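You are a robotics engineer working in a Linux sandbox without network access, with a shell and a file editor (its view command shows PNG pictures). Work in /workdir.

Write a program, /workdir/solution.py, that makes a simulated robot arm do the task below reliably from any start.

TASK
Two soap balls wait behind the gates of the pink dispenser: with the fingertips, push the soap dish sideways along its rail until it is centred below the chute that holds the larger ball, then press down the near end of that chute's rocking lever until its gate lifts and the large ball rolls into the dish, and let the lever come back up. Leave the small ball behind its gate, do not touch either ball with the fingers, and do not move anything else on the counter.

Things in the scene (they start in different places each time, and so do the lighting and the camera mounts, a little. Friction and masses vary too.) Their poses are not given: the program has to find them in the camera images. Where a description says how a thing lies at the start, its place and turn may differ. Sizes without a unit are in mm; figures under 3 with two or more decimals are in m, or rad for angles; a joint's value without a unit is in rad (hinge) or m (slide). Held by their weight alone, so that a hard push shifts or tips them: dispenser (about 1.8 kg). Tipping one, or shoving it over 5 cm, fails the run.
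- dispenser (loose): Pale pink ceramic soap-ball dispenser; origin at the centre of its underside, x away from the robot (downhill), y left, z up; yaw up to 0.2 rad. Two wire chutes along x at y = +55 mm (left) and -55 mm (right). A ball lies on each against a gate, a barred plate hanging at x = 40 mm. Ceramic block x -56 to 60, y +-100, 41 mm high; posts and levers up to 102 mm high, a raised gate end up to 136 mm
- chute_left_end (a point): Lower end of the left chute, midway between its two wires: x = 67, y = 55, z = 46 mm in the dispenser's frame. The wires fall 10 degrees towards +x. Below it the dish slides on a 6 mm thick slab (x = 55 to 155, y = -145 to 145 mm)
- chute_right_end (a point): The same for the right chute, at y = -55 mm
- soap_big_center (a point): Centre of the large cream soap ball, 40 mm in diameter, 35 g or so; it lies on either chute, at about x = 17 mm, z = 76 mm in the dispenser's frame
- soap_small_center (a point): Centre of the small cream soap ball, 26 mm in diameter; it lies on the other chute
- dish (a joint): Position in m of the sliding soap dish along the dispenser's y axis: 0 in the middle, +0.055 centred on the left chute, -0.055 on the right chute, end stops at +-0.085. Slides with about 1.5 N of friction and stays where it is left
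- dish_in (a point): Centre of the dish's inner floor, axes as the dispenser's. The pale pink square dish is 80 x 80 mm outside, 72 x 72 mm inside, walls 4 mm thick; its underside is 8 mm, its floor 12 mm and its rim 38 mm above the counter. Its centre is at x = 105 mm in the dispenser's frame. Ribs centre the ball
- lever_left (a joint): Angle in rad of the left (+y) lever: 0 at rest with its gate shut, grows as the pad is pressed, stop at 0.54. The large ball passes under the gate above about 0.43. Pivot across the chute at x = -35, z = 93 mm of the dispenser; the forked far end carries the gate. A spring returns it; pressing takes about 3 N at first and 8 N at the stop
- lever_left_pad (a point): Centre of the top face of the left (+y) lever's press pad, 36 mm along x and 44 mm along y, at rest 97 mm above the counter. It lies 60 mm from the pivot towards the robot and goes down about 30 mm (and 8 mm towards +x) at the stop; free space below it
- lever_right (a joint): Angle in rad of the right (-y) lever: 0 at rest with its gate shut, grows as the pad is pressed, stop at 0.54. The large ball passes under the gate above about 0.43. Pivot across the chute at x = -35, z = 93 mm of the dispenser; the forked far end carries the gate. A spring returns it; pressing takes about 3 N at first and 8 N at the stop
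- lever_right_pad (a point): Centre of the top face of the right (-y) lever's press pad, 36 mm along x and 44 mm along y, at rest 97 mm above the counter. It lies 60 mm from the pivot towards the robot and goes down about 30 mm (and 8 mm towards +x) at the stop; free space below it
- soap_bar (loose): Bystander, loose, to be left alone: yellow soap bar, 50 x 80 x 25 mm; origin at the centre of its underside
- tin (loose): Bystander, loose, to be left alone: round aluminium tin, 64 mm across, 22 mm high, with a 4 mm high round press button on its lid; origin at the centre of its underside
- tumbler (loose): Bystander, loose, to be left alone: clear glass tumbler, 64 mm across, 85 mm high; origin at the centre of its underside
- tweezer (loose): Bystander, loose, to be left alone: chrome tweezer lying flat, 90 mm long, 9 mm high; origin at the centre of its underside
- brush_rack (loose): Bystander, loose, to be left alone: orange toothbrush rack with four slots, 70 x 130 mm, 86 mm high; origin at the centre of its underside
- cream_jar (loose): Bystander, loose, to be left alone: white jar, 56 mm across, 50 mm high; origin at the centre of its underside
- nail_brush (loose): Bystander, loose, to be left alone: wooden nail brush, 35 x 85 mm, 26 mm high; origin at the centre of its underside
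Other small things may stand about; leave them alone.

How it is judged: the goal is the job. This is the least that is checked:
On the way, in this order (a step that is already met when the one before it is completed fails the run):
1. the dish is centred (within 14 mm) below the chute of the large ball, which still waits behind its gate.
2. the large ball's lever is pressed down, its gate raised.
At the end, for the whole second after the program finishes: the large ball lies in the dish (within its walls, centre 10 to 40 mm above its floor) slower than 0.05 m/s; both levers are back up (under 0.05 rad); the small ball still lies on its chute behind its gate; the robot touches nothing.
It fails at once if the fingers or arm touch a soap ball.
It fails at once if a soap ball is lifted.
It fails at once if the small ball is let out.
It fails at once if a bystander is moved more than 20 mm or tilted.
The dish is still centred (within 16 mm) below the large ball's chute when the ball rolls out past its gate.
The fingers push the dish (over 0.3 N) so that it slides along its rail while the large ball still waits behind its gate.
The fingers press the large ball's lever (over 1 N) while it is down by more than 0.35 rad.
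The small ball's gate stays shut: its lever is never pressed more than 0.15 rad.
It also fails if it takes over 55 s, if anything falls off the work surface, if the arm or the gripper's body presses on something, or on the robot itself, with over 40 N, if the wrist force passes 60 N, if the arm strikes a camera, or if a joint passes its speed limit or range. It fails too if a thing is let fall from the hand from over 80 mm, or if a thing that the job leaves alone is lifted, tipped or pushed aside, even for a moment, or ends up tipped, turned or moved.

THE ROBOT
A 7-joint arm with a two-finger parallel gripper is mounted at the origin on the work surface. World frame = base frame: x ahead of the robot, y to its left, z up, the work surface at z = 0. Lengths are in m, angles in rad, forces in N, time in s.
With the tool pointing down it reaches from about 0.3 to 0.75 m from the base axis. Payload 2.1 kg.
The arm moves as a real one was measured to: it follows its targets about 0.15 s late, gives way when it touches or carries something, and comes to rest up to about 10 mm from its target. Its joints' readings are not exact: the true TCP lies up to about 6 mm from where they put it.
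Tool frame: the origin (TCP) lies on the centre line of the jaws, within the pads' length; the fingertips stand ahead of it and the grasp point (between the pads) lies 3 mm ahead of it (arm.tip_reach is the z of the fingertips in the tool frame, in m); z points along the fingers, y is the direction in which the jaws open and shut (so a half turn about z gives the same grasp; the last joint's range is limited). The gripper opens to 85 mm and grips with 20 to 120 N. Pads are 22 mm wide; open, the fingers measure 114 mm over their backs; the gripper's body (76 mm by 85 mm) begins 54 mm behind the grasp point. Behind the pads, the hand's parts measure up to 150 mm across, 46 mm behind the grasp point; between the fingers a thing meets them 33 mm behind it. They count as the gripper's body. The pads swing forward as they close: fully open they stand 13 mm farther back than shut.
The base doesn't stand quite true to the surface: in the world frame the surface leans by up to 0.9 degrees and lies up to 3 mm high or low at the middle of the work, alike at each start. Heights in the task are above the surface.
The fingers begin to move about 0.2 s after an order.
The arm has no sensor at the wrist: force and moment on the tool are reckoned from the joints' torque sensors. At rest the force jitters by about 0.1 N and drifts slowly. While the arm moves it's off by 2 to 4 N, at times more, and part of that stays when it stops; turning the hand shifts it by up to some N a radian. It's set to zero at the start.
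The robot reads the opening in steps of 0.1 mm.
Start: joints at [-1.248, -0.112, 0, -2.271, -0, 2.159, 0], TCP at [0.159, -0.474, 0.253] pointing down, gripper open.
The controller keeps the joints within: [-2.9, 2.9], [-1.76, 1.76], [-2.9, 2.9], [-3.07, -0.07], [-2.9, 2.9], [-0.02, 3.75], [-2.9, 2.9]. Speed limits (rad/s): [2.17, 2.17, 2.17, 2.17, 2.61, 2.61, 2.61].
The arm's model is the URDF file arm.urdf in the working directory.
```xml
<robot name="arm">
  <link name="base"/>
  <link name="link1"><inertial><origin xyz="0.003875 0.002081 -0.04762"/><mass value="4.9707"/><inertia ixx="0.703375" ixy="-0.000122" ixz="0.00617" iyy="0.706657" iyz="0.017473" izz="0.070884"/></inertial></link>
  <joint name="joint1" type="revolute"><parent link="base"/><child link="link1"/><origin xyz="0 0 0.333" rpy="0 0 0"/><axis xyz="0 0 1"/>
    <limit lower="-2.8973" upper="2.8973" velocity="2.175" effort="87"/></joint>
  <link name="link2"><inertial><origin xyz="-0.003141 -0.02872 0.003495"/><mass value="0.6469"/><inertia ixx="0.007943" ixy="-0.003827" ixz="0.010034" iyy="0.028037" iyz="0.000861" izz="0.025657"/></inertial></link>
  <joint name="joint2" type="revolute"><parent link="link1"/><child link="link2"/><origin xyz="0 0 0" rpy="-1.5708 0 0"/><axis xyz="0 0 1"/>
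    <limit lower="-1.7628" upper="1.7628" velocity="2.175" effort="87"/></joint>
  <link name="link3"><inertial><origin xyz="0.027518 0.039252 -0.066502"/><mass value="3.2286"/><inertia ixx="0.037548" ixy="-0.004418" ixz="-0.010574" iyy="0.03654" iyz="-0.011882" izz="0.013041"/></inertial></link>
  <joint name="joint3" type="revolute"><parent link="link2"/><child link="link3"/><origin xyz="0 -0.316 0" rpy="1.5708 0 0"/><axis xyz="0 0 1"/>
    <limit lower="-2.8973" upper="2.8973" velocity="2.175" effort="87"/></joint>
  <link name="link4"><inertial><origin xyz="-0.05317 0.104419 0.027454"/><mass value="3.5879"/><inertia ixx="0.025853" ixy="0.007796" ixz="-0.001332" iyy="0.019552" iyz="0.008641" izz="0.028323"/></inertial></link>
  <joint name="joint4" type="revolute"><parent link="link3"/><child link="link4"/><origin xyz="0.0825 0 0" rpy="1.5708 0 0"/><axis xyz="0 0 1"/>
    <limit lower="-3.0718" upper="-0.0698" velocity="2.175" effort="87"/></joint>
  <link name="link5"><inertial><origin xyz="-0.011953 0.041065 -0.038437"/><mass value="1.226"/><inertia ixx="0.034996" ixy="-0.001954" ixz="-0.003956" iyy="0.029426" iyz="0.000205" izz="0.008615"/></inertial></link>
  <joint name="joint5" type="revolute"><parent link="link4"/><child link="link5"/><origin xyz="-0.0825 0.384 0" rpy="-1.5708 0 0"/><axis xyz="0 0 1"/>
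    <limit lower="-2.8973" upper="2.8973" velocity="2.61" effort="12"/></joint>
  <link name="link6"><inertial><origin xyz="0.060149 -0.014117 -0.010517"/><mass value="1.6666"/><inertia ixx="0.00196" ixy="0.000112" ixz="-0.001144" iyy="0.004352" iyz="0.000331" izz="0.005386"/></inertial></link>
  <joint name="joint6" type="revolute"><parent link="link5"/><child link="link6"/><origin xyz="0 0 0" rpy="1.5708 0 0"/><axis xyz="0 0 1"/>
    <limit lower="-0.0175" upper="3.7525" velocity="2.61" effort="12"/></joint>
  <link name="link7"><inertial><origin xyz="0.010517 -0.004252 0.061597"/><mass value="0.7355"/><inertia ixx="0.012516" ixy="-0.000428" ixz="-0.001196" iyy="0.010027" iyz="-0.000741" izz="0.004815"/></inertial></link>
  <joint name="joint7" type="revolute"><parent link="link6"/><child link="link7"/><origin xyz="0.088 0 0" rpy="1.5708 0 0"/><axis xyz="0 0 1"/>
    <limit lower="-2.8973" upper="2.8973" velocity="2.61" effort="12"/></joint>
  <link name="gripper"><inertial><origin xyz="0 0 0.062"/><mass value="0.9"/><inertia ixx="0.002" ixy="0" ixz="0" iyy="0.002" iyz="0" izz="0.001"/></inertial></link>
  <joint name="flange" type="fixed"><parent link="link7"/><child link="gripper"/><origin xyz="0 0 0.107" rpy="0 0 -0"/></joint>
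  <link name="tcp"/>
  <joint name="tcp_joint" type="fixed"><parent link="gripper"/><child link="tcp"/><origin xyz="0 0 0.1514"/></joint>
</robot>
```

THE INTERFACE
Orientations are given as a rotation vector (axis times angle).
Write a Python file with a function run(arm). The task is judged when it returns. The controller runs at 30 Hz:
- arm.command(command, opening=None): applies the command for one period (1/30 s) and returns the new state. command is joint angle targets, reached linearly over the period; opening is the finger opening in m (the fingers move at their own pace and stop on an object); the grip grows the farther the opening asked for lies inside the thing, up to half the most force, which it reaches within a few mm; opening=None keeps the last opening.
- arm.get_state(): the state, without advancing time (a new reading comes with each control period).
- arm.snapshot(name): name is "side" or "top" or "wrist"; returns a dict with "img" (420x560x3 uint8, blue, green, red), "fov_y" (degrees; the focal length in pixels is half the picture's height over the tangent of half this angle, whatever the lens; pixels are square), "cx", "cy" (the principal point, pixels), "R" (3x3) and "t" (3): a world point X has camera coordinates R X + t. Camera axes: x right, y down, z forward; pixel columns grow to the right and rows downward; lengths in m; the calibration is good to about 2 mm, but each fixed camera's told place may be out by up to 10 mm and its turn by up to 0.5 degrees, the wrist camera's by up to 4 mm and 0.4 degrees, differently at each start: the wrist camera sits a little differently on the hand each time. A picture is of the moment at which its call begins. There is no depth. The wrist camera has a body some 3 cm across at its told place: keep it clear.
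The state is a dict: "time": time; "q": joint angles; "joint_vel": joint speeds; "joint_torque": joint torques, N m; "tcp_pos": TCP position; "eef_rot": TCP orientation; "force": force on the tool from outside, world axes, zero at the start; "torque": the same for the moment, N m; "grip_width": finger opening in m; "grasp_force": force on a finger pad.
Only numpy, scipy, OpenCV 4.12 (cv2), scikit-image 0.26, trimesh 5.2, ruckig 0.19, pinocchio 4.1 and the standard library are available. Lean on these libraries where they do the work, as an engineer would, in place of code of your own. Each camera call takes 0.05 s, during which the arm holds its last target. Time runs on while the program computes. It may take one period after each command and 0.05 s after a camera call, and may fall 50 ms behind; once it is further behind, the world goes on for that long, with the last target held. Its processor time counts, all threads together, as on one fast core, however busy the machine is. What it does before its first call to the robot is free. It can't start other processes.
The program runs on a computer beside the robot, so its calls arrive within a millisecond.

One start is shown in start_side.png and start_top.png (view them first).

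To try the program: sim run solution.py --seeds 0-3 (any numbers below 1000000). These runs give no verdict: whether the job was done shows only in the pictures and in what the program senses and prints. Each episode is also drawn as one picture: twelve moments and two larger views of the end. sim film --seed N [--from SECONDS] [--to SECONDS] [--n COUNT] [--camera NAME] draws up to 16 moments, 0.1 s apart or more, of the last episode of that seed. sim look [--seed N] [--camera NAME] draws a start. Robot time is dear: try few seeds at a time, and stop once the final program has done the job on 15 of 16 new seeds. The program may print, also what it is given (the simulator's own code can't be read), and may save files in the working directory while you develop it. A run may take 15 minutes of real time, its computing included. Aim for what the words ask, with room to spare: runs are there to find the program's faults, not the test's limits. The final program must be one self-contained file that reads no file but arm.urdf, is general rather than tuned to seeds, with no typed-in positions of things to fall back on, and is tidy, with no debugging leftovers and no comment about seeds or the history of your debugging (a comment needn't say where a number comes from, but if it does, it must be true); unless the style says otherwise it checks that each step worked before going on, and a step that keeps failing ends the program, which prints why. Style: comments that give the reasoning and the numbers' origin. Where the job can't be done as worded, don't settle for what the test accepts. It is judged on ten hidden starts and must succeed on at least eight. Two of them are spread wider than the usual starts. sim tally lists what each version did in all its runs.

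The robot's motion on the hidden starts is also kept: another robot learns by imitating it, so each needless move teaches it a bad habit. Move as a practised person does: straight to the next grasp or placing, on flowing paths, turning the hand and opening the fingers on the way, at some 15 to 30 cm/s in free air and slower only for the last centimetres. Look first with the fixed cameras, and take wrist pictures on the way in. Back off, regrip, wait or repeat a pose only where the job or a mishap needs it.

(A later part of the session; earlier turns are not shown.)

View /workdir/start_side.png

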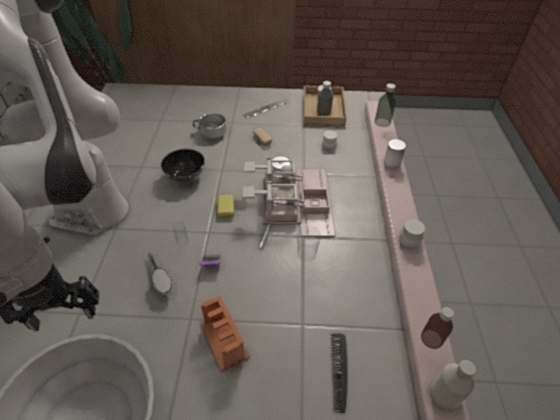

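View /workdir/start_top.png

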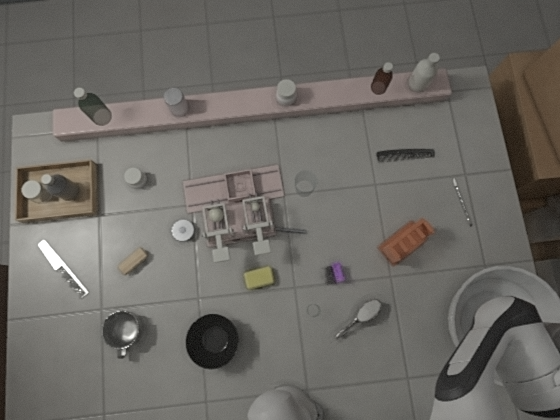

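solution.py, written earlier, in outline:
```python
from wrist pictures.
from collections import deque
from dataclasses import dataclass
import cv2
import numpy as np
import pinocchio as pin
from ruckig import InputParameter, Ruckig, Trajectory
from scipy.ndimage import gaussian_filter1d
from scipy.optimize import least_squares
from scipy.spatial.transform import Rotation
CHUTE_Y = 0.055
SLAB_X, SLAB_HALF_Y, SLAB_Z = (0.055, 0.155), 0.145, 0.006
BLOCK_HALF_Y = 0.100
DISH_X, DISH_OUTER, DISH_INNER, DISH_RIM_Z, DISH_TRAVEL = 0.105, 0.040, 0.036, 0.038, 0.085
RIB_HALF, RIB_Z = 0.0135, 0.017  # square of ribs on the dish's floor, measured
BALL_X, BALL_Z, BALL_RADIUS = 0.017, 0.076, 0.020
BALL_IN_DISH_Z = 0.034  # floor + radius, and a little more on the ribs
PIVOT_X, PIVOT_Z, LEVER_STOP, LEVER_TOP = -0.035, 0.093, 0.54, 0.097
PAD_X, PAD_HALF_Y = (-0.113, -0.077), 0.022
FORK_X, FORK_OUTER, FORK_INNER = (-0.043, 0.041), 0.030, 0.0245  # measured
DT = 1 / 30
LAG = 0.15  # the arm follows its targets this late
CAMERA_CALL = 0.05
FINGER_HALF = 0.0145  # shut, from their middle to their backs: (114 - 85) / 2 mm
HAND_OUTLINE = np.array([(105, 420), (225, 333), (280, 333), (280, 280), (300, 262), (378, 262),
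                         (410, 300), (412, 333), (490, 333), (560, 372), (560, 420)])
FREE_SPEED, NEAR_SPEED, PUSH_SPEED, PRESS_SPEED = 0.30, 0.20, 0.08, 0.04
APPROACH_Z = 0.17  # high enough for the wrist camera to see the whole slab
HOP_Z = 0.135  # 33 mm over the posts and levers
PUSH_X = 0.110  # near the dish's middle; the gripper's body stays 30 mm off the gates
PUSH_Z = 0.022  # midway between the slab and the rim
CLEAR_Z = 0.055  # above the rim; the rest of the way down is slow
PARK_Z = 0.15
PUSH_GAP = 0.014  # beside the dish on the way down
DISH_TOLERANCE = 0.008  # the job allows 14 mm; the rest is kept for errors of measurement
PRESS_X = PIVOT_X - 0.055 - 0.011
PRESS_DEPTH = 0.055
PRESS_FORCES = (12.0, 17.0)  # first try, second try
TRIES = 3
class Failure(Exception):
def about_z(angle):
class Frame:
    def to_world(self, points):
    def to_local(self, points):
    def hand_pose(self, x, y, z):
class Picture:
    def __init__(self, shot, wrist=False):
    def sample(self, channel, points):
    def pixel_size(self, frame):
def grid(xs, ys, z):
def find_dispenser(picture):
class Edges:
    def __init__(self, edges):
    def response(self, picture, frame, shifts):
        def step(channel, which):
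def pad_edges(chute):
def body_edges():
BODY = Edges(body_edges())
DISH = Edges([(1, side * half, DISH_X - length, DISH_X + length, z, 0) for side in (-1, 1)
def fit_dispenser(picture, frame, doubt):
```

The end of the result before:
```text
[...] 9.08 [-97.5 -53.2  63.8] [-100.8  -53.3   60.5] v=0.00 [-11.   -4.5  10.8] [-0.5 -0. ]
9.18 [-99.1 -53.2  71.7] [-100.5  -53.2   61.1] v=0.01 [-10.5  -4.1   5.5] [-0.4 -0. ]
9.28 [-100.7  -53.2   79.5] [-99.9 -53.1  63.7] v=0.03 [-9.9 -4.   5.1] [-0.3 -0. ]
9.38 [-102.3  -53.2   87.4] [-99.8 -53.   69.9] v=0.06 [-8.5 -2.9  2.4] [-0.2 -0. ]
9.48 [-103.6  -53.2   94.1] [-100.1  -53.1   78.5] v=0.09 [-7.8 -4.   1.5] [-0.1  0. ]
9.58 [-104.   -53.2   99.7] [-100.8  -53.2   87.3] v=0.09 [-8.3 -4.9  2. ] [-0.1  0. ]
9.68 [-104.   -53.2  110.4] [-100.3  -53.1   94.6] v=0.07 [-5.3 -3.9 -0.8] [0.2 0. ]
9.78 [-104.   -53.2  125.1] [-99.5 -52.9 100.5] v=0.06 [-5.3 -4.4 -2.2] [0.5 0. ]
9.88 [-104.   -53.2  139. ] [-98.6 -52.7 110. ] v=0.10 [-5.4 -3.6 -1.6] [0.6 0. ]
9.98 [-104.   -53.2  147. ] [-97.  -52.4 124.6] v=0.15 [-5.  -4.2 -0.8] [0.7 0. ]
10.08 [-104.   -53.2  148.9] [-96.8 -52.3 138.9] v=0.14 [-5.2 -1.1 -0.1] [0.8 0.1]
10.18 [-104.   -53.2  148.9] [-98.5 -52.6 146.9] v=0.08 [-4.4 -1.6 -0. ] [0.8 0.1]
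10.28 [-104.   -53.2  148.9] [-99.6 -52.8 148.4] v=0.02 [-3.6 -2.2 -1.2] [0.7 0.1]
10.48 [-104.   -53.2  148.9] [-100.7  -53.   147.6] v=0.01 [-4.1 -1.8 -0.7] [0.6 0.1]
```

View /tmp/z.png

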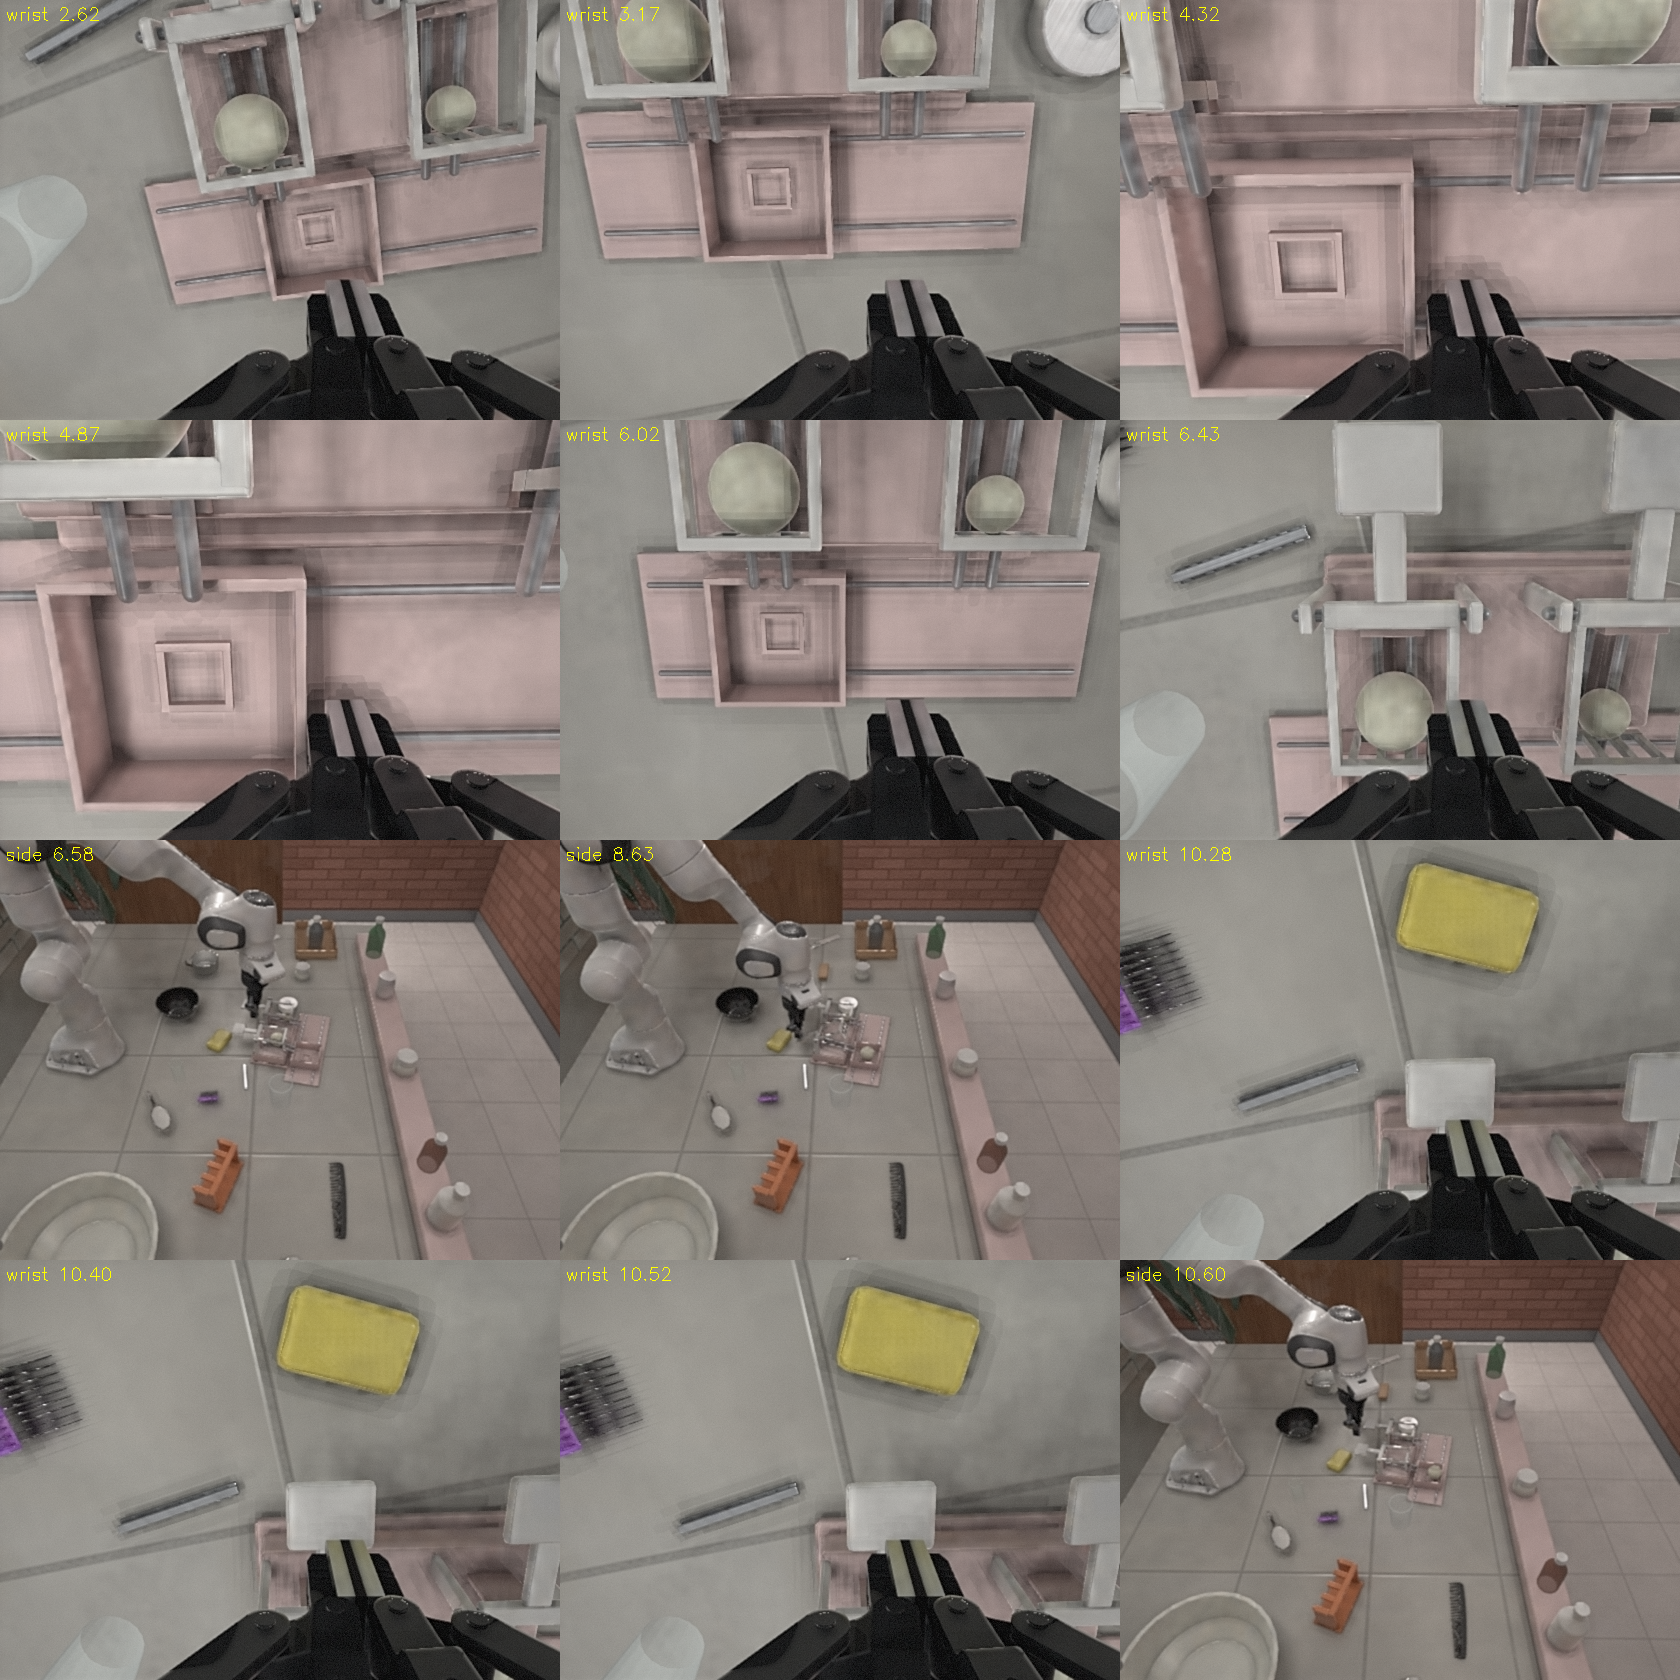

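```bash
cd /workdir; cat > dev/cal.py <<'E'
import sys,pickle,glob;sys.path.insert(0,'.')
from solution import *
np.set_printoptions(precision=1,suppress=True,linewidth=200)
E=body_edges()
for c in(-.055,.055):
    E+=[(0,-.077,c-.02,c-.009,.097,0),(0,-.077,c+.009,c+.02,.097,0),(1,c-.006,-.073,-.047,.097,0),(1,c+.006,-.073,-.047,.097,0)]
B=Edges(E)
eps=[]
for fn in sorted(glob.glob('data/p1*')+glob.glob('data/r_*')):
    d=pickle.load(open(fn,'rb'))
    if 'p1' in fn: top=d['top'];W=d['pics']
    else: top=d[1][0][2];W=[(s,p) for n,s,p in d[1] if n=='wrist']
    P=Picture(top);f=fit_dispenser(P,find_dispenser(P),.012);f.origin[2]=0;dbt=.036
    obs=[]
    for st,s in W:
        P=Picture(s,True);g=fit_dispenser(P,f,dbt)
        print(fn,round(st['time'],2),f.to_local(st['tcp_pos'])*1e3,None if g is None else (g.origin*1e3,round(g.yaw,3)))
        if g is None:continue
        f=g;dbt=.012
        sh=np.arange(-.003,.00301,.0001);r=B.response(P,g,sh);r=gaussian_filter1d(r,4)
        ok=np.isfinite(r).all(1)&(r.max(1)>.3);o=sh[r[ok].argmax(1)];k=abs(o)<.0028
        M=B.points[ok].mean(1)[k];N=B.normals[ok][k];X=g.to_world(M+N*o[k,None])@P.R.T+P.t
        obs.append((M,N,X[:,:2]/X[:,2:],P.R,P.eye))
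    eps.append((f,obs))
def resid(ob,pose,k1,fs,cam=np.zeros(6)):
    M,N,u,R,eye=ob;u=u*(1+fs);u=u*(1+k1*(u**2).sum(1,keepdims=True))
    Rd=Rotation.from_rotvec(pose[3:]).as_matrix();v=Rotation.from_rotvec(cam[3:]).apply(np.c_[u,np.ones(len(u))])@R@Rd;o=(eye+R.T@cam[:3]-pose[:3])@Rd
    Q=o+v*((M[:,2]-o[2])/v[:,2])[:,None];return ((Q-M)*N).sum(1)*1e3
allo=[(f,o) for f,obs in eps for o in obs if len(o[0])>22]
for free in((0,0),(1,0),(1,1)):
    def F(v):return np.concatenate([resid(o,v[2+6*i:8+6*i],v[0]*free[0],v[1]*free[1]) for i,(f,o) in enumerate(allo)])
    r=least_squares(F,np.r_[0,0,np.concatenate([np.r_[f.origin,0,0,f.yaw] for f,o in allo])],loss='soft_l1',f_scale=.3,max_nfev=40)
    print(free,r.x[:2]*1e3,r.cost,np.median(abs(r.fun)))
    if free==(1,0):print(r.x[2:].reshape(-1,6)*1e3)
E
OMP_NUM_THREADS=1 python3 dev/cal.py
```

```text
data/p1_6e3175.pkl 2.05 [-168.6 -285.7  238.7] None
data/p1_6e3175.pkl 2.47 [ -70.  -176.9  236. ] None
data/p1_6e3175.pkl 2.85 [ 13.4 -92.2 228.2] (array([498.9, 164.6,   2.9]), np.float64(0.189))
data/p1_6e3175.pkl 4.47 [101.5  17.3 216.7] (array([501.6, 163.6,   7.2]), np.float64(0.2))
data/p1_6e3175.pkl 5.12 [ 95.3  17.1 181.6] (array([501.4, 164.2,   6.9]), np.float64(0.202))
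data/p1_6e3175.pkl 6.43 [100.8  16.6  92.3] (array([500.2, 166.2,   7.2]), np.float64(0.204))
data/p1_6e3175.pkl 8.15 [101.5  52.6  94.7] (array([501.9, 166.9,   5.8]), np.float64(0.208))
data/p1_6e3175.pkl 9.2 [105.   53.6 192. ] (array([502.5, 164.4,   7.5]), np.float64(0.202))
data/p1_6e3175.pkl 11.42 [-104.1   76.4  160.3] None
data/p1_87c119.pkl 2.05 [-128.1 -223.2  239.9] None
data/p1_87c119.pkl 2.47 [ -38.8 -137.3  233.1] (array([591.3, -83.5,   1.6]), np.float64(-0.143))
data/p1_87c119.pkl 2.85 [ 29.9 -66.6 224.8] (array([592.7, -85.4,   1.7]), np.float64(-0.149))
data/p1_87c119.pkl 4.47 [110.7   6.5 218.2] (array([592.5, -86.2,   2.7]), np.float64(-0.152))
data/p1_87c119.pkl 5.12 [107.    7.6 185.3] (array([592.3, -85.2,   2.5]), np.float64(-0.151))
data/p1_87c119.pkl 6.43 [112.7   6.7  96.7] (array([593.4, -84.6,   1.2]), np.float64(-0.149))
data/p1_87c119.pkl 8.15 [111.   44.4  98.9] (array([594.4, -84. ,   1.4]), np.float64(-0.144))
data/p1_87c119.pkl 9.2 [115.4  43.6 196.6] (array([593.3, -85.2,   3.7]), np.float64(-0.151))
data/p1_87c119.pkl 11.42 [-93.   61.3 163.9] None
data/r_694a0c.pkl 2.62 [ 70.5 -26.8 198.4] (array([535.4,  41.2,   5.9]), np.float64(-0.172))
data/r_694a0c.pkl 3.17 [111.5  40.9 166.7] (array([536.8,  41.6,   6.8]), np.float64(-0.173))
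data/r_694a0c.pkl 4.32 [113.   33.1  44.1] None
data/r_694a0c.pkl 4.87 [116.9  -0.3  40.4] None
data/r_694a0c.pkl 6.02 [ 94.3   3.8 157.4] (array([536. ,  41.6,   6.2]), np.float64(-0.169))
data/r_694a0c.pkl 6.43 [ -7.7 -26.8 153.7] (array([534.8,  44.7,   2.6]), np.float64(-0.175))
data/r_694a0c.pkl 10.28 [-98.  -56.  174.1] None
data/r_694a0c.pkl 10.4 [-98.9 -56.2 173.4] None
data/r_694a0c.pkl 10.52 [-99.1 -56.2 173.2] None
data/r_6e3175.pkl 2.72 [  53.4 -121.6  198.2] (array([504.9, 166.1,   3.5]), np.float64(0.183))
data/r_6e3175.pkl 3.27 [105.  -64.3 166.8] (array([498.9, 163.8,   5.6]), np.float64(0.199))
data/r_6e3175.pkl 4.68 [111.9 -33.   44.3] (array([499. , 168. ,   5.7]), np.float64(0.195))
data/r_6e3175.pkl 5.27 [109.9  -2.   45. ] None
data/r_6e3175.pkl 6.42 [ 95.6 -10.2 158.5] (array([500.5, 164.8,   6.8]), np.float64(0.202))
data/r_6e3175.pkl 6.83 [ -9.4  30.9 153.2] (array([500.8, 168.6,   5.3]), np.float64(0.193))
data/r_6e3175.pkl 10.78 [-99.5  50.5 175.6] (array([505.6, 172.1,   5.9]), np.float64(0.172))
data/r_6e3175.pkl 10.9 [-106.7   45.4  174.3] (array([507. , 171.8,   4.1]), np.float64(0.174))
data/r_6e3175.pkl 11.02 [-108.    46.2  176. ] (array([507.4, 171.3,   3. ]), np.float64(0.174))
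(0, 0) [42.2 20. ] 34.046208961807956 0.2458934321744599
(1, 0) [-24.3  57.3] 33.7685104670213 0.236265284690923
[[ 502.3  163.8    5.1   -4.5   -3.9  200.2]
 [ 502.1  164.5    4.5   -3.7   -5.4  200.9]
 [ 503.1  164.9    5.3   -2.9   -2.6  201.9]
 [ 591.6  -85.     3.6   -2.     6.3 -147.9]
 [ 592.5  -86.1    4.1    1.7   11.1 -150.7]
 [ 591.9  -84.6    5.6    5.    16.  -149.5]
 [ 593.2  -84.1    6.3    4.5   14.8 -149.4]
 [ 536.4   41.     3.5   -6.7   -3.5 -173. ]
 [ 537.5   41.8    4.7   -2.3   -1.9 -173. ]
 [ 537.    41.7    3.5   -5.5   -4.8 -171.3]
 [ 500.5  163.7    0.7  -10.7  -11.9  198.4]
 [ 501.9  165.3    3.1    0.3  -10.7  198.4]]
(1, 1) [ 26.2 -65.3] 25.07281341225552 0.2127435065409078
```

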